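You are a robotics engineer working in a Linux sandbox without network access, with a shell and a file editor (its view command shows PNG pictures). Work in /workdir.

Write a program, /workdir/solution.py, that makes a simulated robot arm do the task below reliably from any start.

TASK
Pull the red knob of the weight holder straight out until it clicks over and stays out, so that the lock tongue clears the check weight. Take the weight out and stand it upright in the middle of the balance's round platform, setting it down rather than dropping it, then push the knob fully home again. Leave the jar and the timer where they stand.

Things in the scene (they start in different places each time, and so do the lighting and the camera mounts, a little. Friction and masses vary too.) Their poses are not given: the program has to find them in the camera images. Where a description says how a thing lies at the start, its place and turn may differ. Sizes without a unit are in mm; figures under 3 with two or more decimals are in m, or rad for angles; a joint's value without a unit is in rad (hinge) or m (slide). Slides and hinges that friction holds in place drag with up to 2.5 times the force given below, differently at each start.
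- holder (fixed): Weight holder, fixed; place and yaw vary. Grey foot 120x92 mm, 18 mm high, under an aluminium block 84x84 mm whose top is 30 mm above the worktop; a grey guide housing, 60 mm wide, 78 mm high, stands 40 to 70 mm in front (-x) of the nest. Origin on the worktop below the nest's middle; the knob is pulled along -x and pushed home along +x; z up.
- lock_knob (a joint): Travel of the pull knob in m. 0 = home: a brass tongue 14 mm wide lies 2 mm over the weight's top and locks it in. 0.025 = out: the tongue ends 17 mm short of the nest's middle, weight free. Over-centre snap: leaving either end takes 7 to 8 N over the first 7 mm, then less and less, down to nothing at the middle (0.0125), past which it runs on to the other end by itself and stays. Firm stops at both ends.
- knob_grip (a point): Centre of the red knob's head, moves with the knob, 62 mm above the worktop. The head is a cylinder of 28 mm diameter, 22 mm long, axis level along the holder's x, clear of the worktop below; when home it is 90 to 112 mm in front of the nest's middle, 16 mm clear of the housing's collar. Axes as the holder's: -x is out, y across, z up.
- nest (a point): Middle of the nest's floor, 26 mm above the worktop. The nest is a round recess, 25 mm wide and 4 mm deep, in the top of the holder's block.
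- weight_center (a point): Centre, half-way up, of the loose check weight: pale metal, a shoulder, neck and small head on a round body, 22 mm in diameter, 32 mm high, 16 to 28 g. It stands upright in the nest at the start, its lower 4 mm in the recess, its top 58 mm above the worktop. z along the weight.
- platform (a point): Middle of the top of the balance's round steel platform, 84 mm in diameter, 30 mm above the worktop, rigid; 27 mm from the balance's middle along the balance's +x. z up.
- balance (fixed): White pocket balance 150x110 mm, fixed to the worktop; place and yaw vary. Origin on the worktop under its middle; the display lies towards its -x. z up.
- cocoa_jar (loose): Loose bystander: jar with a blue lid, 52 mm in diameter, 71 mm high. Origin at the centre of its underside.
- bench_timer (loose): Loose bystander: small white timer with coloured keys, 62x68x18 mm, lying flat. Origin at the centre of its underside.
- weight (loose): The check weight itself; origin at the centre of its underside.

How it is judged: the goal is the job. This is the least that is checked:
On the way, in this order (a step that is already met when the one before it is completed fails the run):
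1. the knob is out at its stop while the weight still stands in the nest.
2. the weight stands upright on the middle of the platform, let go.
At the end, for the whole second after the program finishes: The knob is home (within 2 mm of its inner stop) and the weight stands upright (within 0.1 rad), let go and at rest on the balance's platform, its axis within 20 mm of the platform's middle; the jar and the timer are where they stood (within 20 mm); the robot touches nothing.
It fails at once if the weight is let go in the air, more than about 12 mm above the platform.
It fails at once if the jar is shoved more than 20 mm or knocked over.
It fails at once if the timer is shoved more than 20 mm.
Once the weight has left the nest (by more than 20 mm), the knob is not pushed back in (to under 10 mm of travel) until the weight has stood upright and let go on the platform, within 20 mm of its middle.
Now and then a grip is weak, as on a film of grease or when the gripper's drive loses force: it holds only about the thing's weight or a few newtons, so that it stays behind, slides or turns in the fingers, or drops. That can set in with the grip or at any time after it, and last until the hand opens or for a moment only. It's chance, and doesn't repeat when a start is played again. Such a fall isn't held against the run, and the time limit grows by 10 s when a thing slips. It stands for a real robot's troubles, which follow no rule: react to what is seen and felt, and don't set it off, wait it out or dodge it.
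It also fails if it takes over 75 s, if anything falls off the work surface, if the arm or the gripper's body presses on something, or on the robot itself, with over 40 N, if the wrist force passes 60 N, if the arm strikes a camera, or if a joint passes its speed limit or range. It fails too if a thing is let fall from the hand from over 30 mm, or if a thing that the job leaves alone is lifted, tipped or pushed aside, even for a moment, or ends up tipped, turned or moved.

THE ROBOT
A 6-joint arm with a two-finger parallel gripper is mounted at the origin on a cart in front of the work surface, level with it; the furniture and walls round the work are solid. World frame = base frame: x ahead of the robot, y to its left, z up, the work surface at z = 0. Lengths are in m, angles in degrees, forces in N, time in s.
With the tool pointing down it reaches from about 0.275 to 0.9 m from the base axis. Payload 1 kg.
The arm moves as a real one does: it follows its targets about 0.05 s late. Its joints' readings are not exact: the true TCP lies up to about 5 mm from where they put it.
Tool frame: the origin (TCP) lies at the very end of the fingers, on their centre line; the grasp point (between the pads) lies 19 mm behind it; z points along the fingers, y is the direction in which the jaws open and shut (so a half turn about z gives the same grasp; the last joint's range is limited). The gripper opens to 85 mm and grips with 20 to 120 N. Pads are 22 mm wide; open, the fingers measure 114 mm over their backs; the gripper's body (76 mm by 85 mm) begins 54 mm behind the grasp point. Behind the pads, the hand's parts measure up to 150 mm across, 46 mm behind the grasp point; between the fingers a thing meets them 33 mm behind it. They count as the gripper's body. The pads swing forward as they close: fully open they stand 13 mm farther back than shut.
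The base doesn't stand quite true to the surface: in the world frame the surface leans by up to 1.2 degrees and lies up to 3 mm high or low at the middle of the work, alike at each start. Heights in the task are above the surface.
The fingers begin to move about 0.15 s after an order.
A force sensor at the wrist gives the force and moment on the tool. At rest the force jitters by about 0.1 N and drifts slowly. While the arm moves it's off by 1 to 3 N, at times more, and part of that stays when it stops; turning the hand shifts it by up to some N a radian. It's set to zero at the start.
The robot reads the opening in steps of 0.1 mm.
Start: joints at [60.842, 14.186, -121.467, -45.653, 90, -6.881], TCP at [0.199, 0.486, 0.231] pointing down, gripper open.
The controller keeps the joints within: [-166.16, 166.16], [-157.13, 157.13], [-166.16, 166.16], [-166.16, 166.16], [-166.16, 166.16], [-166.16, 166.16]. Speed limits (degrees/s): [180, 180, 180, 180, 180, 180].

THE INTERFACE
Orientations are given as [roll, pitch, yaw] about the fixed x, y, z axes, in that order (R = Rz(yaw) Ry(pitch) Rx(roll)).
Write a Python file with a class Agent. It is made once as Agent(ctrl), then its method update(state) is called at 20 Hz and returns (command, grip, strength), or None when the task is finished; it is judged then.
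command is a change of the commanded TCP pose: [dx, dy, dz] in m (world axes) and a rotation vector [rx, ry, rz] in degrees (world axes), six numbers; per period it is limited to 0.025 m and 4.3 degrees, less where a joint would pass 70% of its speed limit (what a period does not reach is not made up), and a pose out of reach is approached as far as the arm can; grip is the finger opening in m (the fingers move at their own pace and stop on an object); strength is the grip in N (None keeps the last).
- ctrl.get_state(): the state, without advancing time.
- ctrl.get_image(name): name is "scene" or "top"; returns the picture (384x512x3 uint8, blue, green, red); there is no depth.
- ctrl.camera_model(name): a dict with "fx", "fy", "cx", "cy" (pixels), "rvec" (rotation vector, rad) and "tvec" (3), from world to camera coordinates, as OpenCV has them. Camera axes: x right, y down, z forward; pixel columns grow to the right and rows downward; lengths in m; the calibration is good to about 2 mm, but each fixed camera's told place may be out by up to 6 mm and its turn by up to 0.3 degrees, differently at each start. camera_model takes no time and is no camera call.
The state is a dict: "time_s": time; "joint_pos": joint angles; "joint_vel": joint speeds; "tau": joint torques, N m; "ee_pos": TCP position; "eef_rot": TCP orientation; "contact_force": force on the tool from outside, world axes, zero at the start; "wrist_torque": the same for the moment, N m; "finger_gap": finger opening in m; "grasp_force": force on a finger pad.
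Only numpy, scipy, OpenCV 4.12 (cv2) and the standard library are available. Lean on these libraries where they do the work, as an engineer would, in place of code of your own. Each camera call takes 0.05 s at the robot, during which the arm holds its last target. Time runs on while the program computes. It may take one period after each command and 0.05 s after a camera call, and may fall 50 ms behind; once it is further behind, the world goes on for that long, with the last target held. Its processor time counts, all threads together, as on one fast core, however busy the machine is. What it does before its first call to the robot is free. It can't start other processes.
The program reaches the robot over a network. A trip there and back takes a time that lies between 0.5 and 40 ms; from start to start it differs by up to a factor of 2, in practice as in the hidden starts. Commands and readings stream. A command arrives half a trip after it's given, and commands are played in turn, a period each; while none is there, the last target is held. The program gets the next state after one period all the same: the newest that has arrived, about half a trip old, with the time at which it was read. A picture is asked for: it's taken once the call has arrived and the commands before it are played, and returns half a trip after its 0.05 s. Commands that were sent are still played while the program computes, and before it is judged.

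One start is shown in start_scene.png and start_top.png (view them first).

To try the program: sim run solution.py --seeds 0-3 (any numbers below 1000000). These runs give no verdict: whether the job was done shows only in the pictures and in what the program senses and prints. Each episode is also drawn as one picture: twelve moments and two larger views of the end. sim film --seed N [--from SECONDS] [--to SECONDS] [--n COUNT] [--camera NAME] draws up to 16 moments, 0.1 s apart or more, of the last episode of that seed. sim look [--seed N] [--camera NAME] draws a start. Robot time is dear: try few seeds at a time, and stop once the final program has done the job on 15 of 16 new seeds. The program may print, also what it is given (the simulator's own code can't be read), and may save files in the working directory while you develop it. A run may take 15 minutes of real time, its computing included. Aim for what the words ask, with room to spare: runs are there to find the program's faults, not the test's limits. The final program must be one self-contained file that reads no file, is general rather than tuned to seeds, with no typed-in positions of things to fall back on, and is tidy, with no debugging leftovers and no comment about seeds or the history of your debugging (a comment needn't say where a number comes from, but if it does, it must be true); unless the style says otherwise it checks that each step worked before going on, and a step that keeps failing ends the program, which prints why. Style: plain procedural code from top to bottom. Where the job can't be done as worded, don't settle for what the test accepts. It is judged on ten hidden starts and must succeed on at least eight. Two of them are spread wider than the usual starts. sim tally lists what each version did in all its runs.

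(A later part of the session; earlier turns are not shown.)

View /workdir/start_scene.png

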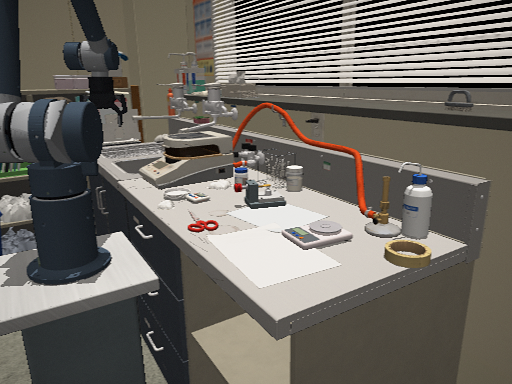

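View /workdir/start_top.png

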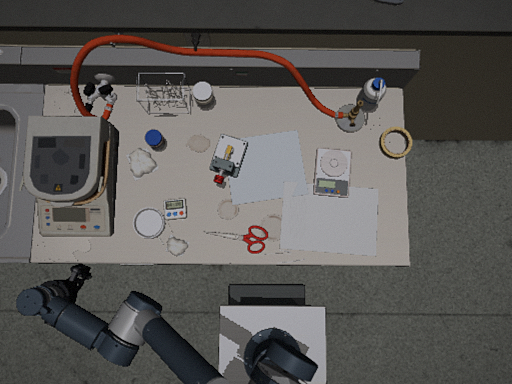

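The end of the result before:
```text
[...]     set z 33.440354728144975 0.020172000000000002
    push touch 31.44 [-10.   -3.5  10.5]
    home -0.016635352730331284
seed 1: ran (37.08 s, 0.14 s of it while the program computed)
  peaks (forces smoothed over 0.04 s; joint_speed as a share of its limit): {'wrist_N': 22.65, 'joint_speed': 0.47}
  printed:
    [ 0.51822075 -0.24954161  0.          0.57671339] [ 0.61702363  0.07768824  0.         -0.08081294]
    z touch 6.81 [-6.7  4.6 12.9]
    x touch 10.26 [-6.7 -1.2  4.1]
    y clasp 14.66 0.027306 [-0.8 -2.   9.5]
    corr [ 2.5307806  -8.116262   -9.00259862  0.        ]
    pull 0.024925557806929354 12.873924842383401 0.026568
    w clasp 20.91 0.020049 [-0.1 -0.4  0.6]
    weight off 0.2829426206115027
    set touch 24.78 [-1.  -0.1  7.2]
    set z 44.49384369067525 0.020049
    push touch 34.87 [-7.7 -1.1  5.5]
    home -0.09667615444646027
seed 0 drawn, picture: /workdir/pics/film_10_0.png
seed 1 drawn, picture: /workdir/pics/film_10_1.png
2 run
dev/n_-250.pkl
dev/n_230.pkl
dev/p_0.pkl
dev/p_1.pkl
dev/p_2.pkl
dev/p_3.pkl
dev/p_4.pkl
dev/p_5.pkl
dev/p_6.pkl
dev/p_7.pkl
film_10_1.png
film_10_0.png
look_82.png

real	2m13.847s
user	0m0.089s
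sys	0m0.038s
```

View /workdir/pics/film_10_1.png

```bash
cd /workdir; cat > dev/l.py <<'E'
import pickle,sys,numpy as np
np.set_printoptions(precision=1,suppress=True,linewidth=200,floatmode='fixed')
d=pickle.load(open(sys.argv[1],'rb'));h=d['h'];c,s=np.cos(h[3]),np.sin(h[3]);R=np.array([[c,s,0],[-s,c,0],[0,0,1]])
a,b,k=map(float,sys.argv[2:5])
for l in d['log'][::int(k)]:
    if a<l['time_s']<b: print('%.2f'%l['time_s'],l['tag'],R@(l['ee_pos']-h[:3])*1e3,R@(l['aim']-l['ee_pos'])*1e3,'F',R@l['contact_force'],'g %.1f %.1f %.0f'%(l['grip']*1e3,l['finger_gap']*1e3,l['grasp_force']),l['eef_rot'][:2])
E
python3 dev/l.py dev/n_-250.pkl 3 26 2
```

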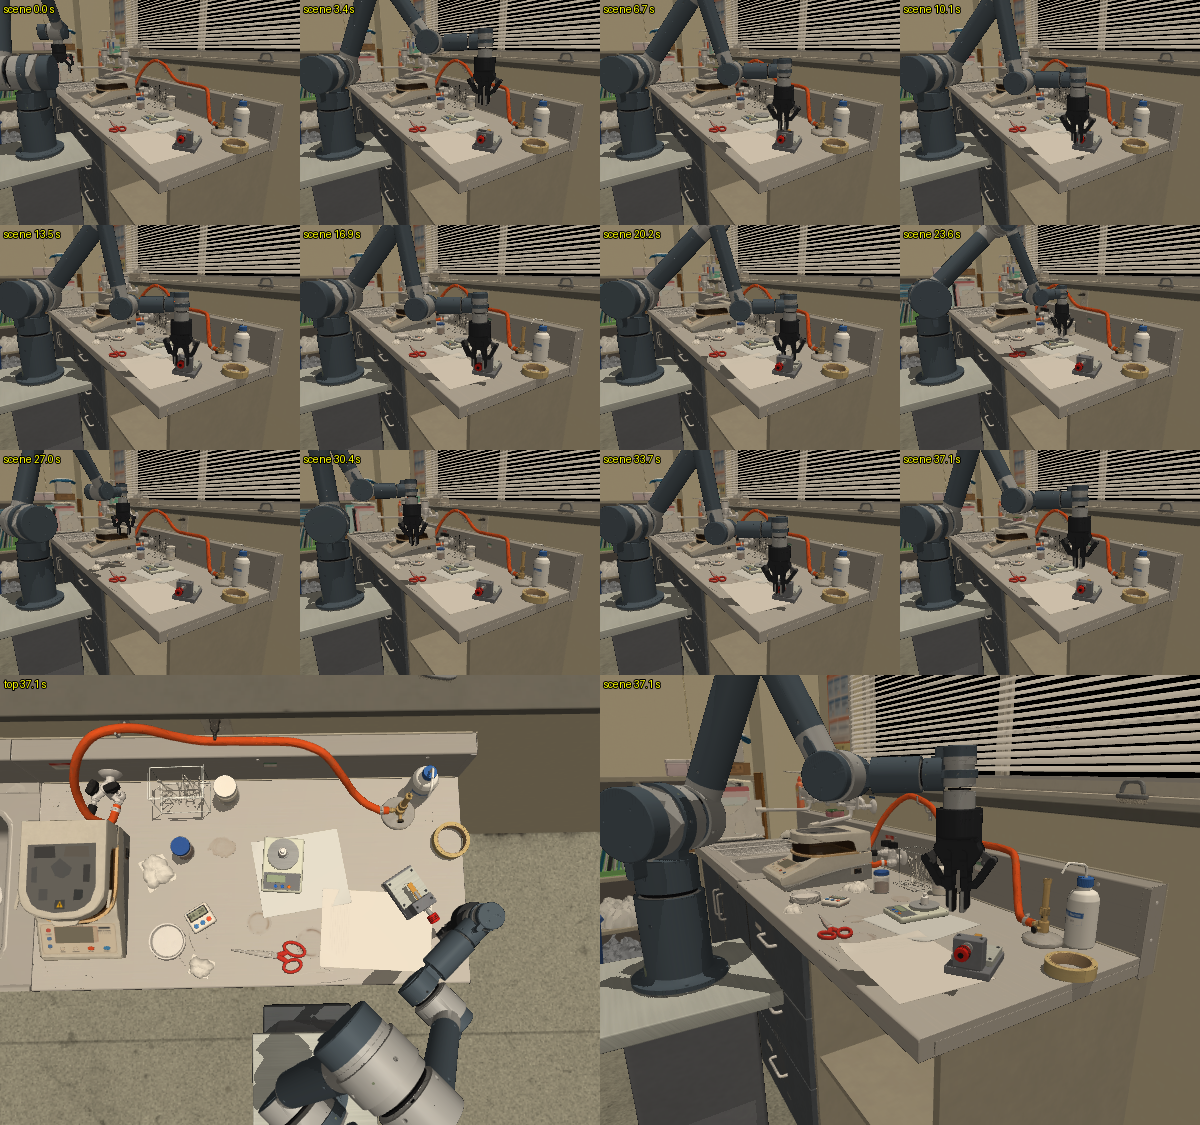

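```text
3.06 start [-48.2  25.3 183.5] [-2.3 -7.5 -3.8] F [-1.1 -0.3 -0.4] g 12.0 12.1 0 [179.6  -0.4]
3.16 start [-50.4  15.2 182.3] [-1.7 -4.6 -3.1] F [-0.3 -0.7 -0.1] g 12.0 12.1 0 [179.7  -0.4]
3.26 start [-51.5   9.8 181.2] [-1.2 -1.6 -2.2] F [-0.2 -0.2 -0.4] g 12.0 12.1 0 [179.8  -0.4]
3.36 start [-51.5   8.9 180.2] [-1.2 -0.7 -6.2] F [-1.0  0.7  0.8] g 12.0 12.1 0 [179.9  -0.4]
3.46 start [-50.8   6.9 173.9] [ -1.9   1.3 -13.4] F [-0.7 -0.3  2.0] g 12.0 12.1 0 [179.7  -0.4]
3.56 start [-50.9   7.3 157.3] [ -1.8   0.9 -15.3] F [-1.0  0.5 -0.2] g 12.0 12.1 0 [179.8  -0.4]
3.66 start [-51.1   7.9 137.0] [ -1.6   0.3 -13.5] F [-0.5  0.5 -0.8] g 12.0 12.1 0 [180.0  -0.3]
3.76 start [-51.4   8.5 118.5] [-1.3 -0.3 -8.6] F [ 0.2  0.4 -1.3] g 12.0 12.1 0 [-179.9   -0.3]
3.86 start [-51.6   9.0 106.7] [-1.1 -0.8 -1.7] F [-0.8  0.4 -1.2] g 12.0 12.1 0 [-179.8   -0.2]
3.96 z [-51.4   8.7 105.2] [-1.3 -0.5 -0.2] F [-0.9  0.8 -0.6] g 12.0 12.1 0 [-179.9   -0.3]
4.06 z [-51.3   8.3 105.5] [-1.4 -0.1 -0.5] F [-0.5  0.5 -0.4] g 12.0 12.1 0 [-180.0   -0.3]
4.16 z [-51.3   8.6 105.5] [-1.4 -0.4 -1.7] F [-0.3  0.4  0.0] g 12.0 12.1 0 [180.0  -0.3]
4.26 z [-51.1   8.2 105.9] [-1.6  0.0 -3.3] F [-0.6  0.3  0.0] g 12.0 12.1 0 [179.8  -0.4]
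4.36 z [-51.2   8.1 104.8] [-1.5  0.0 -3.4] F [-0.5  0.4  0.1] g 12.0 12.1 0 [179.8  -0.4]
4.46 z [-51.3   8.5 103.0] [-1.4 -0.4 -2.8] F [-0.8  0.3 -0.1] g 12.0 12.1 0 [179.9  -0.4]
4.56 z [-51.3   8.7 101.4] [-1.4 -0.5 -2.4] F [-0.4  0.2 -0.0] g 12.0 12.1 0 [179.9  -0.4]
4.66 z [-51.3   8.7 100.0] [-1.3 -0.6 -2.2] F [-0.6  0.0 -0.1] g 12.0 12.1 0 [179.9  -0.4]
4.76 z [-51.4   8.8  98.7] [-1.3 -0.6 -2.1] F [-0.6  0.1  0.1] g 12.0 12.1 0 [179.9  -0.4]
4.86 z [-51.4   8.8  97.4] [-1.3 -0.6 -2.0] F [-0.3  0.3  0.3] g 12.0 12.1 0 [179.9  -0.4]
4.96 z [-51.4   8.8  96.2] [-1.3 -0.6 -2.0] F [-0.9  0.1  0.1] g 12.0 12.1 0 [180.0  -0.4]
5.06 z [-51.4   8.8  95.0] [-1.3 -0.6 -2.0] F [-0.7  0.4  0.3] g 12.0 12.1 0 [180.0  -0.4]
5.16 z [-51.4   8.8  93.8] [-1.3 -0.6 -2.0] F [-0.6  0.1  0.4] g 12.0 12.1 0 [180.0  -0.4]
5.26 z [-51.4   8.8  92.6] [-1.3 -0.6 -1.9] F [-0.3  0.6  0.0] g 12.0 12.1 0 [180.0  -0.4]
5.36 z [-51.4   8.8  91.4] [-1.3 -0.7 -2.0] F [-0.5  0.3  0.3] g 12.0 12.1 0 [180.0  -0.4]
5.46 z [-51.4   8.8  90.2] [-1.3 -0.6 -2.0] F [-0.6  0.2  0.3] g 12.0 12.1 0 [180.0  -0.4]
5.56 z [-51.4   8.8  89.0] [-1.3 -0.6 -2.0] F [-0.2  0.1  0.4] g 12.0 12.1 0 [180.0  -0.4]
5.66 z [-51.4   8.8  87.7] [-1.3 -0.6 -1.9] F [-0.7  0.4  0.2] g 12.0 12.1 0 [180.0  -0.4]
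5.76 z [-51.4   8.8  86.6] [-1.3 -0.6 -2.0] F [-0.7  0.4  0.2] g 12.0 12.1 0 [180.0  -0.4]
5.86 z [-51.4   8.8  85.3] [-1.3 -0.7 -1.9] F [-0.7  0.1  0.2] g 12.0 12.1 0 [180.0  -0.4]
5.96 z [-51.4   8.8  84.2] [-1.3 -0.7 -1.9] F [-0.9  0.5  0.0] g 12.0 12.1 0 [180.0  -0.4]
6.06 z [-51.4   8.8  82.9] [-1.3 -0.6 -1.9] F [-0.7  0.1  0.3] g 12.0 12.1 0 [180.0  -0.4]
6.16 z [-51.4   8.8  81.8] [-1.3 -0.7 -2.0] F [-0.5  0.4 -0.1] g 12.0 12.1 0 [180.0  -0.4]
6.26 z [-51.4   8.8  80.6] [-1.3 -0.6 -2.0] F [-0.6  0.7  0.2] g 12.0 12.1 0 [180.0  -0.4]
6.36 z [-51.4   8.8  79.3] [-1.3 -0.7 -1.9] F [-0.8  0.7 -0.1] g 12.0 12.1 0 [180.0  -0.4]
6.46 z [-51.4   8.8  78.2] [-1.3 -0.6 -2.0] F [-0.7  0.5 -0.0] g 12.0 12.1 0 [180.0  -0.4]
6.56 z [-51.4   8.7  78.0] [-1.3 -0.5 -2.4] F [-3.2  6.8 10.6] g 12.0 12.1 5 [179.8  -0.4]
6.66 z [-51.4   8.7  77.9] [-1.3 -0.5 -2.3] F [-3.6  7.6 11.9] g 12.0 12.1 6 [179.8  -0.4]
6.76 z [-51.4   8.7  77.9] [-1.3 -0.5 -2.3] F [-3.6  7.9 12.5] g 12.0 12.1 6 [179.8  -0.4]
6.86 mv [-51.4   8.7  77.9] [-1.3 -0.5 -1.2] F [-3.6  8.1 12.7] g 12.0 12.1 6 [179.8  -0.4]
6.96 mv [-51.5   9.0  78.3] [-1.2 -0.8  5.5] F [-0.1  0.2 -0.8] g 12.0 12.1 0 [179.9  -0.4]
7.06 mv [-51.4   9.5  85.6] [-1.2 -1.4  5.3] F [-0.0 -0.3 -0.5] g 12.0 12.1 0 [-179.9   -0.3]
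7.16 mv [-51.2   8.7  93.2] [-2.7 -0.5 -1.2] F [-0.4  0.7  0.8] g 12.0 12.1 0 [179.8  -0.4]
7.26 mv [-53.9   8.9  93.2] [-9.9 -0.7 -1.2] F [ 0.6 -0.3 -0.0] g 12.0 12.1 0 [179.9  -0.4]
7.36 mv [-67.5  10.2  91.8] [-13.6  -2.0   0.2] F [-0.9  0.9  0.1] g 12.0 12.1 0 [-179.7   -0.3]
7.46 mv [-87.2   9.6  92.3] [-14.8  -1.4  -0.3] F [-0.0 -0.2  1.1] g 12.0 12.1 0 [-179.9   -0.3]
7.56 mv [-108.7    9.6   92.3] [-13.0  -1.4  -0.3] F [-1.3  0.1 -0.3] g 12.0 12.1 0 [-179.8   -0.3]
7.66 mv [-127.2    9.5   92.4] [-8.4 -1.3 -0.4] F [-2.1 -0.1  0.3] g 12.0 12.1 0 [-179.8   -0.3]
7.76 mv [-138.5    9.2   92.6] [-2.2 -1.0 -0.6] F [-1.6 -0.5  1.0] g 12.0 12.1 0 [-179.9   -0.3]
7.86 mv [-140.2    8.5   93.1] [-0.5 -0.4 -5.8] F [-0.7  0.7 -0.4] g 12.0 12.1 0 [179.9  -0.3]
7.96 mv [-139.9    5.9   88.8] [ -0.8   2.3 -13.3] F [-0.0 -0.5  2.2] g 12.0 12.1 0 [179.4  -0.4]
8.06 mv [-140.0    7.6   73.6] [ -0.7   0.5 -11.6] F [-0.5  1.9 -0.0] g 12.0 12.1 0 [179.8  -0.4]
8.16 mv [-140.2    9.1   59.6] [-0.5 -1.0 -6.4] F [ 0.2 -0.0 -0.8] g 12.0 12.1 0 [-180.0   -0.3]
8.26 x [-140.5   10.3   52.3] [-0.2 -2.1 -0.3] F [-0.9  0.6 -1.1] g 12.0 12.1 0 [-179.8   -0.3]
8.36 x [-140.3    9.0   53.3] [-0.4 -0.8 -1.3] F [-0.8 -0.3  0.8] g 12.0 12.1 0 [180.0  -0.3]
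8.46 x [-140.4    9.6   52.7] [ 0.3 -1.5 -0.7] F [-0.7  0.7 -0.6] g 12.0 12.1 0 [-179.9   -0.3]
8.56 x [-139.1    8.9   53.2] [ 0.2 -0.8 -1.2] F [-0.7  0.5 -0.2] g 12.0 12.1 0 [179.9  -0.4]
8.66 x [-137.6    8.4   53.7] [-0.1 -0.3 -1.7] F [-0.8  0.4  0.0] g 12.0 12.1 0 [179.8  -0.4]
8.76 x [-136.0    8.2   53.9] [-0.5 -0.0 -1.9] F [-0.4  0.3 -0.0] g 12.0 12.1 0 [179.8  -0.4]
8.86 x [-134.7    8.1   54.0] [-0.6  0.1 -2.0] F [-0.8  0.2  0.4] g 12.0 12.1 0 [179.8  -0.4]
8.96 x [-133.5    8.4   53.9] [-0.6 -0.2 -1.9] F [-0.9  0.6 -0.1] g 12.0 12.1 0 [179.8  -0.4]
9.06 x [-132.2    8.5   53.8] [-0.7 -0.3 -1.8] F [-0.5  0.1 -0.2] g 12.0 12.1 0 [179.8  -0.4]
9.16 x [-131.0    8.5   53.9] [-0.7 -0.3 -1.9] F [-0.7  0.1  0.3] g 12.0 12.1 0 [179.9  -0.4]
9.26 x [-129.8    8.5   53.9] [-0.7 -0.3 -1.9] F [-0.5  0.3  0.2] g 12.0 12.1 0 [179.9  -0.4]
9.36 x [-128.7    8.6   53.7] [-0.6 -0.5 -1.7] F [-0.8  0.3  0.1] g 12.0 12.1 0 [179.9  -0.4]
9.46 x [-127.5    8.7   53.5] [-0.6 -0.6 -1.5] F [-0.6  0.3 -0.2] g 12.0 12.1 0 [179.9  -0.4]
9.56 x [-126.3    8.8   53.3] [-0.6 -0.6 -1.3] F [-0.3  0.3  0.2] g 12.0 12.1 0 [179.9  -0.4]
9.66 x [-125.1    8.9   53.3] [-0.6 -0.7 -1.3] F [-0.7  0.2  0.3] g 12.0 12.1 0 [180.0  -0.4]
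9.76 x [-123.9    8.8   53.2] [-0.6 -0.7 -1.2] F [-0.6  0.3  0.4] g 12.0 12.1 0 [180.0  -0.4]
9.86 x [-123.0    8.8   53.2] [-0.3 -0.6 -1.2] F [-1.8  0.8  0.8] g 12.0 12.1 1 [179.9  -0.3]
9.96 x [-123.0    8.8   53.2] [ 0.9 -0.6 -1.2] F [-4.9  2.1  2.6] g 12.0 12.1 2 [179.9  -0.1]
10.06 x [-123.0    8.8   53.2] [ 0.9 -0.6 -1.2] F [-6.9  3.0  3.9] g 12.0 12.1 3 [179.9   0.0]
10.16 x [-123.0    8.8   53.2] [ 0.9 -0.6 -1.2] F [-6.9  2.9  4.0] g 12.0 12.1 3 [179.9   0.0]
10.26 x [-123.0    8.8   53.2] [ 0.9 -0.6 -1.2] F [-6.7  3.0  3.9] g 12.0 12.1 3 [179.9   0.0]
10.36 mv [-123.0    8.8   53.2] [-2.8 -0.6 -1.2] F [-6.7  3.0  4.0] g 66.0 12.1 3 [179.9   0.0]
10.46 mv [-123.0    8.5   52.9] [-4.0 -0.3 -0.9] F [-0.6  0.0 -0.0] g 66.0 15.5 0 [-180.0   -0.4]
10.56 mv [-123.3    8.6   53.0] [-3.7 -0.4 -1.0] F [-0.3 -0.0  0.1] g 66.0 30.3 0 [-180.0   -0.5]
10.66 mv [-123.8    9.2   52.8] [-3.2 -1.0 -0.8] F [-0.4  0.3  0.1] g 66.0 45.3 0 [-179.9   -0.4]
10.76 mv [-124.4    9.1   52.9] [-2.6 -0.9 -0.9] F [-0.5  0.2 -0.2] g 66.0 60.0 0 [-180.0   -0.4]
10.86 mv [-124.8    9.1   52.9] [-2.2 -0.9 -0.9] F [-0.2  0.2  0.2] g 66.0 65.9 0 [-180.0   -0.4]
10.96 mv [-125.2    9.1   52.9] [-1.8 -0.9 -0.9] F [-0.2  0.2  0.2] g 66.0 66.1 0 [-180.0   -0.4]
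11.06 mv [-125.5    9.0   52.9] [-0.2 -0.9 -1.0] F [-0.3  0.2  0.0] g 66.0 66.1 0 [-180.0   -0.4]
11.16 mv [-124.5    9.2   52.8] [ 7.6 -1.0 -2.0] F [-2.3 -0.0 -0.1] g 66.0 66.1 0 [180.0  -0.3]
11.26 mv [-113.2    8.5   52.4] [ 7.3 -0.3 -2.8] F [-0.1  0.1  0.5] g 66.0 66.1 0 [179.8  -0.4]
11.36 mv [-102.1    8.7   50.9] [ 1.1 -0.5 -1.9] F [ 0.9  0.3 -0.2] g 66.0 66.1 0 [179.9  -0.4]
11.46 y [-99.3   9.0  50.4] [-1.7 -0.8 -1.4] F [-0.3  0.1  0.1] g 66.0 66.1 0 [179.9  -0.4]
11.56 y [-99.4   9.1  50.3] [-1.6 -0.9 -1.3] F [-0.3  0.1  0.1] g 66.0 66.1 0 [179.9  -0.4]
11.66 y [-99.7   9.1  50.2] [-1.3 -0.9 -1.2] F [-0.9 -0.1  0.1] g 63.0 66.1 0 [179.9  -0.4]
11.76 y [-99.6   9.0  50.2] [-1.4 -0.8 -1.2] F [-0.6  0.0 -0.1] g 60.0 64.7 0 [179.9  -0.4]
11.86 y [-99.5   9.0  50.2] [-1.5 -0.8 -1.2] F [-0.6  0.2 -0.1] g 57.0 61.6 0 [180.0  -0.4]
11.96 y [-99.5   9.0  50.2] [-1.5 -0.8 -1.2] F [-0.5  0.0 -0.1] g 54.0 58.7 0 [180.0  -0.4]
12.06 y [-99.6   8.9  50.2] [-1.4 -0.7 -1.2] F [-0.6  0.0 -0.1] g 51.0 55.7 0 [180.0  -0.4]
12.16 y [-99.5   8.9  50.2] [-1.5 -0.7 -1.2] F [-0.6 -0.0 -0.1] g 48.0 52.6 0 [180.0  -0.4]
12.26 y [-99.5   8.9  50.2] [-1.5 -0.8 -1.2] F [-0.5  0.1 -0.0] g 45.0 49.7 0 [180.0  -0.4]
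12.36 y [-99.5   8.9  50.2] [-1.5 -0.7 -1.2] F [-0.5  0.0 -0.1] g 42.0 46.6 0 [180.0  -0.4]
12.46 y [-99.5   7.9  50.7] [-1.5  0.2 -1.7] F [-0.1 -3.2 -1.5] g 39.0 43.7 2 [179.8  -0.4]
12.56 y [-99.5   6.6  51.2] [-1.5  1.3 -2.2] F [ 0.5 -7.9 -5.2] g 37.5 40.7 4 [179.7  -0.3]
12.66 y [-99.6   5.2  51.6] [-1.4  2.1 -2.6] F [  0.6 -11.0  -8.1] g 37.5 37.8 6 [179.6  -0.3]
12.76 y [-99.5   5.0  51.5] [-1.5  1.6 -2.5] F [-0.6 -7.0 -3.5] g 37.5 37.5 4 [179.6  -0.3]
12.86 y [-99.5   4.9  51.5] [-1.5  1.2 -2.5] F [-1.3 -4.5 -1.2] g 37.5 37.5 3 [179.6  -0.2]
12.96 y [-99.5   4.9  51.5] [-1.5  1.0 -2.5] F [-1.4 -3.6  0.0] g 36.0 37.5 2 [179.6  -0.2]
13.06 y [-99.5   4.9  51.5] [-1.5  0.8 -2.5] F [-1.5 -3.8  0.7] g 33.0 37.5 2 [179.7  -0.2]
13.16 y [-99.6   3.6  51.8] [-1.4  1.7 -2.8] F [-0.7 -8.2 -2.6] g 31.5 34.8 4 [179.5  -0.2]
13.26 y [-99.6   2.2  52.1] [-1.4  2.5 -3.1] F [  0.5 -11.4  -5.1] g 31.5 31.7 6 [179.4  -0.3]
13.36 y [-99.6   2.0  52.1] [-1.4  1.9 -3.1] F [-0.3 -7.5 -0.2] g 31.5 31.6 4 [179.5  -0.3]
13.46 y [-99.6   1.9  52.0] [-1.4  1.5 -3.0] F [-0.8 -4.8  2.3] g 31.5 31.6 3 [179.5  -0.3]
13.56 y [-99.6   1.9  52.0] [-1.4  1.3 -3.0] F [-1.3 -3.7  3.8] g 30.0 31.5 2 [179.6  -0.3]
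13.66 y [-99.5   1.9  51.9] [-1.5  1.1 -2.9] F [-1.2 -4.2  4.5] g 27.0 31.6 2 [179.6  -0.3]
13.76 y [-99.5   0.6  52.1] [-1.5  2.0 -3.1] F [-0.4 -8.9  0.9] g 27.0 28.8 4 [179.5  -0.3]
13.86 y [-99.6   0.1  52.2] [-1.4  1.9 -3.2] F [-1.1 -5.6  5.1] g 27.0 27.4 18 [179.5  -0.3]
13.96 y [-99.6   0.0  52.2] [-1.4  1.6 -3.2] F [-1.4 -4.1  6.2] g 27.0 27.4 18 [179.5  -0.3]
14.06 y [-99.6   0.0  52.2] [-1.4  1.3 -3.2] F [-1.6 -2.9  7.7] g 25.5 27.4 18 [179.5  -0.3]
14.16 y [-99.6   0.0  52.1] [-1.4  1.2 -3.1] F [-1.8 -2.0  8.7] g 22.5 27.4 18 [179.6  -0.3]
14.26 y [-99.6   0.0  52.1] [-1.4  1.1 -3.1] F [-2.0 -1.6  9.3] g 20.0 27.3 20 [179.6  -0.3]
14.36 y [-99.6  -0.0  52.2] [-1.4  1.1 -3.2] F [-2.1 -1.2  9.6] g 20.0 27.3 20 [179.6  -0.3]
14.46 y [-99.6   0.0  52.1] [-1.4  1.1 -3.1] F [-2.1 -1.1  9.5] g 0.0 27.3 20 [179.6  -0.3]
14.56 y [-99.6   0.0  52.1] [-1.4  1.1 -3.1] F [-2.1 -1.1  9.6] g 0.0 27.3 20 [179.6  -0.3]
14.66 y [-99.6   0.0  52.1] [-1.4  1.1 -3.1] F [-2.1 -1.1  9.6] g 0.0 27.3 20 [179.6  -0.3]
14.76 pull [-99.6  -0.0  52.3] [-1.4  1.1 -3.3] F [-2.3 -0.1 11.9] g 0.0 26.6 46 [179.6  -0.3]
14.86 pull [-99.6  -0.0  52.3] [-1.4  1.1 -3.3] F [-2.4 -0.2 11.4] g 0.0 26.6 46 [179.6  -0.3]
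14.96 pull [-99.6  -0.0  52.2] [-3.4  1.1 -3.2] F [-1.7  0.6 12.0] g 0.0 26.6 46 [179.6  -0.4]
15.06 pull [-99.6  -0.1  52.2] [-5.4  1.2 -3.2] F [ 1.4  2.6 12.9] g 0.0 26.6 46 [179.7  -0.8]
15.16 pull [-99.5  -0.0  52.2] [-7.5  1.3 -3.1] F [ 4.8  0.7 12.0] g 0.0 26.6 46 [179.8  -1.1]
15.26 pull [-99.9   0.0  52.2] [-9.1  1.3 -3.1] F [ 7.9 -0.5 10.4] g 0.0 26.6 45 [179.8  -1.3]
15.36 pull [-101.3    0.0   52.2] [-9.7  1.2 -3.1] F [ 8.5 -0.6 11.3] g 0.0 26.6 46 [179.8  -1.4]
15.46 pull [-102.9    0.0   52.2] [-10.1   1.2  -3.1] F [ 8.9  0.1 12.6] g 0.0 26.6 46 [179.8  -1.5]
15.56 pull [-104.7    0.0   52.2] [-10.3   1.3  -3.0] F [ 8.8  1.0 14.2] g 0.0 26.6 46 [179.8  -1.5]
15.66 pull [-106.9    0.0   52.1] [-10.1   1.3  -2.9] F [ 7.7  2.7 16.6] g 0.0 26.6 46 [179.8  -1.5]
15.76 pull [-110.2    0.1   52.1] [-8.8  1.4 -2.6] F [ 5.0  3.8 17.8] g 0.0 26.6 46 [179.7  -1.3]
15.86 pull [-115.8    0.1   52.0] [-5.2  1.5 -2.2] F [-3.2  5.7 21.4] g 0.0 26.6 47 [179.7  -0.6]
15.96 pull [-120.5    0.2   51.9] [-2.0  1.7 -1.8] F [-6.1  4.4 20.2] g 0.0 26.6 46 [179.7  -0.2]
16.06 pull [-122.3    0.2   52.0] [-1.2  1.8 -1.5] F [-6.1  1.6 15.9] g 0.0 26.6 46 [179.7  -0.2]
16.16 pull [-123.3    0.3   52.0] [-1.2  1.8 -1.3] F [-5.4  0.4 14.2] g 0.0 26.6 46 [179.8  -0.2]
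16.26 pull [-124.2    0.3   52.0] [-1.3  1.8 -1.2] F [-4.9 -0.3 12.9] g 0.0 26.6 46 [179.8  -0.2]
16.36 pull [-124.5    0.3   52.0] [-2.0  1.7 -1.2] F [-3.1 -1.3 11.2] g 0.0 26.6 46 [179.8  -0.3]
16.46 pull [-124.5    0.3   52.0] [-3.0  1.7 -1.2] F [-0.8 -2.1  9.9] g 0.0 26.6 45 [179.8  -0.5]
16.56 pull [-124.5    0.3   52.0] [-4.0  1.6 -1.3] F [ 1.1 -2.6  8.7] g 0.0 26.6 45 [179.8  -0.6]
16.66 pull [-124.5    0.3   52.0] [-5.0  1.5 -1.4] F [ 2.8 -2.9  8.1] g 0.0 26.6 45 [179.8  -0.8]
16.76 pull [-124.5    0.4   52.0] [-6.0  1.4 -1.6] F [ 4.5 -3.3  7.2] g 0.0 26.6 45 [179.9  -0.9]
16.86 pull [-124.5    0.4   52.0] [-7.0  1.2 -1.8] F [ 6.3 -3.5  6.1] g 0.0 26.6 45 [179.9  -1.1]
16.96 pull [-124.5    0.4   52.1] [-8.0  1.1 -2.0] F [ 8.0 -3.8  5.3] g 0.0 26.6 45 [179.9  -1.3]
17.06 pull [-124.5    0.4   52.1] [-9.0  0.9 -2.3] F [ 9.5 -3.9  4.4] g 0.0 26.6 45 [179.9  -1.4]
17.16 pull [-124.5    0.4   52.1] [-8.5  0.9 -2.4] F [11.4 -3.8  3.6] g 0.0 26.6 45 [179.9  -1.6]
17.26 mv [-124.5    0.4   52.1] [-8.5  0.9 -2.4] F [11.0 -3.9  3.5] g 46.0 26.6 45 [179.9  -1.6]
17.36 mv [-128.5    0.6   51.2] [-4.5  0.6 -1.5] F [-3.3 -3.7 -0.7] g 46.0 30.1 0 [179.9  -0.6]
17.46 mv [-130.5    3.5   49.2] [-2.5 -2.3  0.4] F [-1.0  0.4  0.1] g 46.0 44.6 0 [-179.7   -0.4]
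17.56 mv [-131.4    3.6   48.8] [-1.6 -2.4  0.8] F [-1.6  0.8 -1.2] g 46.0 46.0 0 [-179.6   -0.4]
17.66 mv [-131.1    3.2   49.6] [-1.1 -2.1  5.3] F [-1.1 -0.2 -0.7] g 46.0 46.0 0 [-179.7   -0.5]
17.76 mv [-130.8    3.4   57.1] [ 0.7 -2.7 11.3] F [-0.4  0.8 -0.8] g 46.0 46.0 0 [-179.6   -0.5]
17.86 mv [-129.3    2.7   73.0] [ 1.5 -2.4 10.7] F [ 0.7 -0.2  0.6] g 46.0 46.0 0 [-179.7   -0.5]
17.96 mv [-127.2    2.4   88.0] [ 0.9 -2.4  5.6] F [-0.2  0.5  0.1] g 46.0 46.0 0 [-179.9   -0.5]
18.06 mv [-125.8    1.2   96.2] [ 1.2 -1.2 -1.2] F [-0.1  0.2  1.1] g 46.0 46.0 0 [179.9  -0.5]
18.16 mv [-122.6    2.1   95.5] [ 8.7 -2.1 -0.5] F [-2.1  0.7 -0.8] g 46.0 46.0 0 [-179.8   -0.3]
18.26 mv [-107.5    0.6   97.0] [13.0 -0.6 -2.0] F [-0.5 -0.2  0.9] g 46.0 46.0 0 [179.9  -0.4]
18.36 mv [-85.2   1.0  96.7] [15.6 -1.0 -1.7] F [-1.0  0.1  0.2] g 46.0 46.0 0 [180.0  -0.4]
18.46 mv [-58.9   1.1  96.6] [15.3 -1.1 -1.6] F [-0.7  0.1  0.0] g 46.0 46.0 0 [180.0  -0.4]
18.56 mv [-33.0   1.4  96.5] [12.2 -1.4 -1.5] F [-0.8  0.2  0.2] g 46.0 46.0 0 [180.0  -0.5]
18.66 mv [-12.1   1.6  96.5] [ 6.6 -1.6 -1.5] F [ 0.1 -0.2 -0.2] g 46.0 46.0 0 [180.0  -0.5]
18.76 mv [ 0.1  1.5 96.4] [-0.1 -1.5 -1.4] F [0.6 0.2 0.3] g 46.0 46.0 0 [180.0  -0.4]
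18.86 mv [ 1.9  1.1 95.8] [-1.9 -1.1 -5.6] F [-0.4  0.1  1.3] g 46.0 46.0 0 [180.0  -0.4]
18.96 mv [ 2.1  1.1 88.2] [ -2.1  -1.1 -11.0] F [-0.0  0.4  0.7] g 46.0 46.0 0 [-180.0   -0.4]
19.06 mv [ 1.7  1.0 72.6] [ -1.7  -1.0 -12.4] F [-1.2 -0.0 -0.0] g 46.0 46.0 0 [-180.0   -0.3]
19.16 mv [ 0.9  2.6 53.6] [-0.9 -2.6 -9.1] F [-2.1 -0.1 -0.7] g 46.0 46.0 0 [-179.7   -0.2]
19.26 mv [ 0.7  3.6 38.4] [-0.7 -3.6 -3.2] F [-0.2 -0.4 -1.0] g 46.0 46.0 0 [-179.5   -0.1]
19.36 w [ 0.7  3.4 32.1] [-0.7 -3.4  1.9] F [-0.3  0.3 -1.4] g 46.0 46.0 0 [-179.6   -0.1]
19.46 w [ 1.7  1.2 34.1] [-1.7 -1.2 -0.1] F [-0.3 -0.8  1.0] g 46.0 46.0 0 [-179.9   -0.3]
19.56 w [ 1.5  1.8 33.4] [-1.5 -1.8  0.6] F [-0.7  0.3 -0.6] g 44.5 46.0 0 [-179.9   -0.3]
19.66 w [ 1.6  1.4 34.0] [-1.6 -1.4 -0.0] F [-1.0  0.4  0.0] g 41.5 46.0 0 [-179.9   -0.3]
19.76 w [ 1.7  1.1 34.5] [-1.7 -1.1 -0.5] F [-0.7  0.0 -0.0] g 38.5 43.2 0 [-180.0   -0.3]
19.86 w [ 1.7  0.9 34.8] [-1.7 -0.9 -0.8] F [-0.8  0.1 -0.3] g 35.5 40.2 0 [180.0  -0.3]
19.96 w [ 1.6  0.6 35.2] [-1.6 -0.6 -1.2] F [-0.7  0.2 -0.0] g 32.5 37.1 0 [179.9  -0.4]
20.06 w [ 1.5  0.5 35.3] [-1.5 -0.5 -1.3] F [-0.9  0.3 -0.1] g 29.5 34.2 0 [179.9  -0.4]
20.16 w [ 1.4  0.4 35.3] [-1.4 -0.4 -1.3] F [-0.7  0.3 -0.2] g 26.5 31.1 0 [179.9  -0.4]
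20.26 w [ 1.4  0.4 35.3] [-1.4 -0.4 -1.3] F [-0.8  0.2 -0.2] g 23.5 28.2 0 [179.9  -0.4]
20.36 w [ 1.4  0.4 35.4] [-1.4 -0.4 -1.4] F [-0.8  0.3 -0.3] g 20.5 25.2 0 [179.9  -0.4]
20.46 w [ 1.4  0.4 35.4] [-1.4 -0.4 -1.4] F [-0.6  0.1 -0.3] g 17.5 22.1 0 [179.9  -0.4]
20.56 w [ 1.5  0.3 35.5] [-1.5 -0.3 -1.5] F [-0.7 -0.1 -0.3] g 14.5 20.0 20 [179.9  -0.4]
20.66 w [ 1.5  0.3 35.5] [-1.5 -0.3 -1.5] F [-0.8 -0.1  0.5] g 0.0 20.0 20 [179.9  -0.4]
20.76 w [ 1.5  0.3 35.5] [-1.5 -0.3 -1.5] F [-0.7 -0.1  0.4] g 0.0 20.0 20 [179.9  -0.4]
20.86 w [ 1.5  0.3 35.5] [-1.5 -0.3 -1.5] F [-0.8 -0.1  0.3] g 0.0 20.0 20 [179.9  -0.4]
20.96 carry [ 1.5  0.3 35.5] [-1.5 -0.3 -0.4] F [-0.7 -0.1  0.1] g 0.0 20.0 20 [179.9  -0.4]
21.06 carry [ 1.4  0.2 38.1] [-1.4 -0.2  4.4] F [-1.1 -0.1 -1.1] g 0.0 20.0 20 [179.8  -0.4]
21.16 carry [ 1.7 -0.2 47.9] [-1.7  0.2  3.9] F [ 0.1  0.3 -0.9] g 0.0 20.0 20 [179.8  -0.4]
21.26 carry [ 2.1 -1.1 57.8] [-2.1  1.1 -1.8] F [-0.4  0.8  0.3] g 0.0 20.0 20 [179.6  -0.5]
21.36 carry [ 2.0 -0.8 59.6] [-2.0  0.8 -3.6] F [-0.5  0.0  0.2] g 0.0 20.0 20 [179.7  -0.5]
21.46 carry [ 1.5  0.4 58.7] [-1.5 -0.4 -2.7] F [-0.6  0.7  0.2] g 0.0 20.0 20 [179.8  -0.4]
21.83 carry [ 1.3  0.6 57.7] [ 1.4  1.6 -1.7] F [-0.4  0.3  0.2] g 0.0 20.0 20 [179.9  -0.4]
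21.93 carry [ 3.8  3.2 57.3] [ 6.8  5.7 -1.3] F [-1.3 -0.7 -0.1] g 0.0 20.0 20 [180.0  -0.3]
22.03 carry [13.6 13.1 55.6] [9.8 6.7 0.4] F [-1.0  0.0 -1.0] g 0.0 20.0 20 [-179.8   -0.2]
22.13 carry [29.0 25.7 55.1] [11.6  8.6  0.9] F [-0.2 -0.2 -0.6] g 0.0 20.0 20 [-179.8   -0.2]
22.23 carry [47.5 42.1 54.1] [14.0  9.8  1.9] F [-0.1 -0.5 -0.3] g 0.0 20.0 20 [-179.7   -0.1]
22.33 carry [69.7 60.7 54.2] [15.5 11.3  1.8] F [-0.7 -0.2  0.7] g 0.0 20.0 20 [-179.7   -0.1]
22.43 carry [93.9 81.9 54.2] [16.9 11.6  1.8] F [-0.2 -0.7  0.2] g 0.0 20.0 20 [-179.7   -0.1]
22.53 carry [119.9 104.0  55.3] [17.4 11.8  0.7] F [-0.8  0.2 -0.6] g 0.0 20.0 20 [-179.8   -0.2]
22.63 carry [147.2 125.4  57.1] [16.2 12.4 -1.1] F [-1.2 -0.5  0.8] g 0.0 20.0 20 [180.0  -0.4]
22.73 carry [172.7 147.6  56.8] [15.5 11.2 -0.8] F [-1.0 -0.9 -0.1] g 0.0 20.0 20 [-180.0   -0.4]
22.83 carry [196.8 168.0  56.8] [13.8  9.7 -0.8] F [0.2 0.8 0.4] g 0.0 20.0 20 [-180.0   -0.4]
22.93 carry [218.2 186.2  56.7] [11.6  7.7 -0.7] F [0.6 0.6 0.8] g 0.0 20.0 20 [-180.0   -0.4]
23.03 carry [236.0 201.3  56.6] [ 8.9  5.2 -0.6] F [ 0.2  0.8 -0.4] g 0.0 20.0 20 [-179.9   -0.4]
23.13 carry [249.5 212.8  56.4] [ 5.8  2.6 -0.4] F [-0.6  0.9 -1.3] g 0.0 20.0 20 [-179.9   -0.3]
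23.23 carry [258.5 219.5  56.7] [ 2.0  0.4 -0.7] F [ 0.2  0.3 -0.1] g 0.0 20.0 20 [-180.0   -0.3]
23.33 set [262.2 221.9  56.9] [-0.9 -1.4 -0.9] F [-0.3  0.8  0.1] g 0.0 20.0 20 [180.0  -0.4]
23.43 set [261.9 221.2  56.9] [-0.7 -0.8 -0.9] F [-0.8 -0.1 -0.1] g 0.0 20.0 20 [179.9  -0.3]
23.53 set [262.2 221.4  56.9] [-0.9 -1.0 -1.7] F [-0.5  0.3 -0.2] g 0.0 20.0 20 [180.0  -0.3]
23.63 set [262.2 221.5  55.8] [-1.0 -1.1 -2.0] F [-0.6  0.4 -0.0] g 0.0 20.0 20 [-180.0   -0.3]
23.73 set [261.2 221.8  53.2] [ 0.0 -1.4 -0.9] F [-0.9  0.1 -0.6] g 0.0 20.0 20 [-179.9   -0.1]
23.83 set [261.9 221.6  52.2] [-0.6 -1.2 -1.5] F [-0.4 -0.1  0.0] g 0.0 20.0 20 [-180.0   -0.2]
23.93 set [262.2 221.4  51.0] [-1.0 -1.0 -1.8] F [-0.3  0.1 -0.3] g 0.0 20.0 20 [180.0  -0.3]
24.03 set [262.3 221.2  49.6] [-1.0 -0.8 -1.9] F [-0.3  0.1 -0.2] g 0.0 20.0 20 [180.0  -0.3]
24.13 set [262.4 221.3  48.2] [-1.2 -0.8 -2.0] F [-0.7  0.5  0.0] g 0.0 20.0 20 [180.0  -0.3]
24.23 set [262.5 221.2  46.8] [-1.2 -0.8 -2.0] F [-0.6  0.4  0.0] g 0.0 20.0 20 [180.0  -0.3]
24.33 set [262.5 221.1  45.3] [-1.3 -0.7 -2.1] F [-0.8 -0.1  0.1] g 0.0 20.0 20 [179.9  -0.3]
24.43 set [263.1 220.9  44.5] [-1.8 -0.4 -2.8] F [-0.8  0.4  1.3] g 0.0 20.0 20 [179.9  -0.4]
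24.53 set [264.1 220.1  44.5] [-2.9  0.3 -3.5] F [-1.6  1.0  7.0] g 0.0 20.0 21 [179.7  -0.6]
24.63 set [264.4 220.0  44.4] [-3.1  0.5 -3.4] F [-1.5  0.9  7.3] g 0.0 20.0 21 [179.7  -0.7]
24.73 set [264.4 220.0  44.5] [-3.1  0.5 -3.5] F [-1.4  0.9  7.1] g 0.0 20.0 21 [179.7  -0.7]
24.83 mv [264.4 220.0  44.5] [-3.1  0.5 -3.0] F [-1.5  0.9  7.1] g 0.0 20.0 21 [179.7  -0.7]
24.93 mv [264.4 220.0  44.5] [-3.1  0.4 -3.0] F [-1.5  0.9  7.1] g 46.0 20.0 21 [179.7  -0.7]
25.03 mv [264.0 220.3  43.8] [-2.7  0.1 -2.3] F [ 0.4 -0.2  0.4] g 46.0 23.6 0 [179.8  -0.6]
25.13 mv [263.3 220.7  42.8] [-2.1 -0.3 -1.3] F [0.5 0.2 0.2] g 46.0 38.4 0 [179.9  -0.5]
25.23 mv [263.1 220.8  42.6] [-1.9 -0.4 -1.1] F [-0.5  0.3  0.0] g 46.0 46.0 0 [179.9  -0.4]
25.33 mv [263.7 220.4  43.4] [-2.5  0.0 -1.9] F [0.0 0.1 0.8] g 46.0 46.0 0 [179.8  -0.5]
25.43 mv [262.5 221.2  42.1] [-1.2 -0.8  4.6] F [-0.6  0.2  0.1] g 46.0 46.0 0 [180.0  -0.3]
25.53 mv [261.2 221.9  47.8] [ 0.0 -1.5 13.5] F [-0.9 -0.1 -2.7] g 46.0 46.0 0 [-179.8    0.0]
25.63 mv [262.9 220.9  67.8] [-1.7 -0.4 15.1] F [-0.7 -0.6 -0.4] g 46.0 46.0 0 [180.0  -0.3]
25.73 mv [262.9 220.9  91.7] [-1.7 -0.5 16.1] F [-0.6 -0.9 -0.6] g 46.0 46.0 0 [180.0  -0.3]
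25.83 mv [261.7 221.7 116.3] [-0.4 -1.3 15.2] F [-0.1  0.1  0.7] g 46.0 46.0 0 [-180.0   -0.2]
25.93 mv [262.0 221.5 139.6] [-0.8 -1.0 10.4] F [ 0.0 -0.0  1.0] g 46.0 46.0 0 [179.9  -0.3]
```

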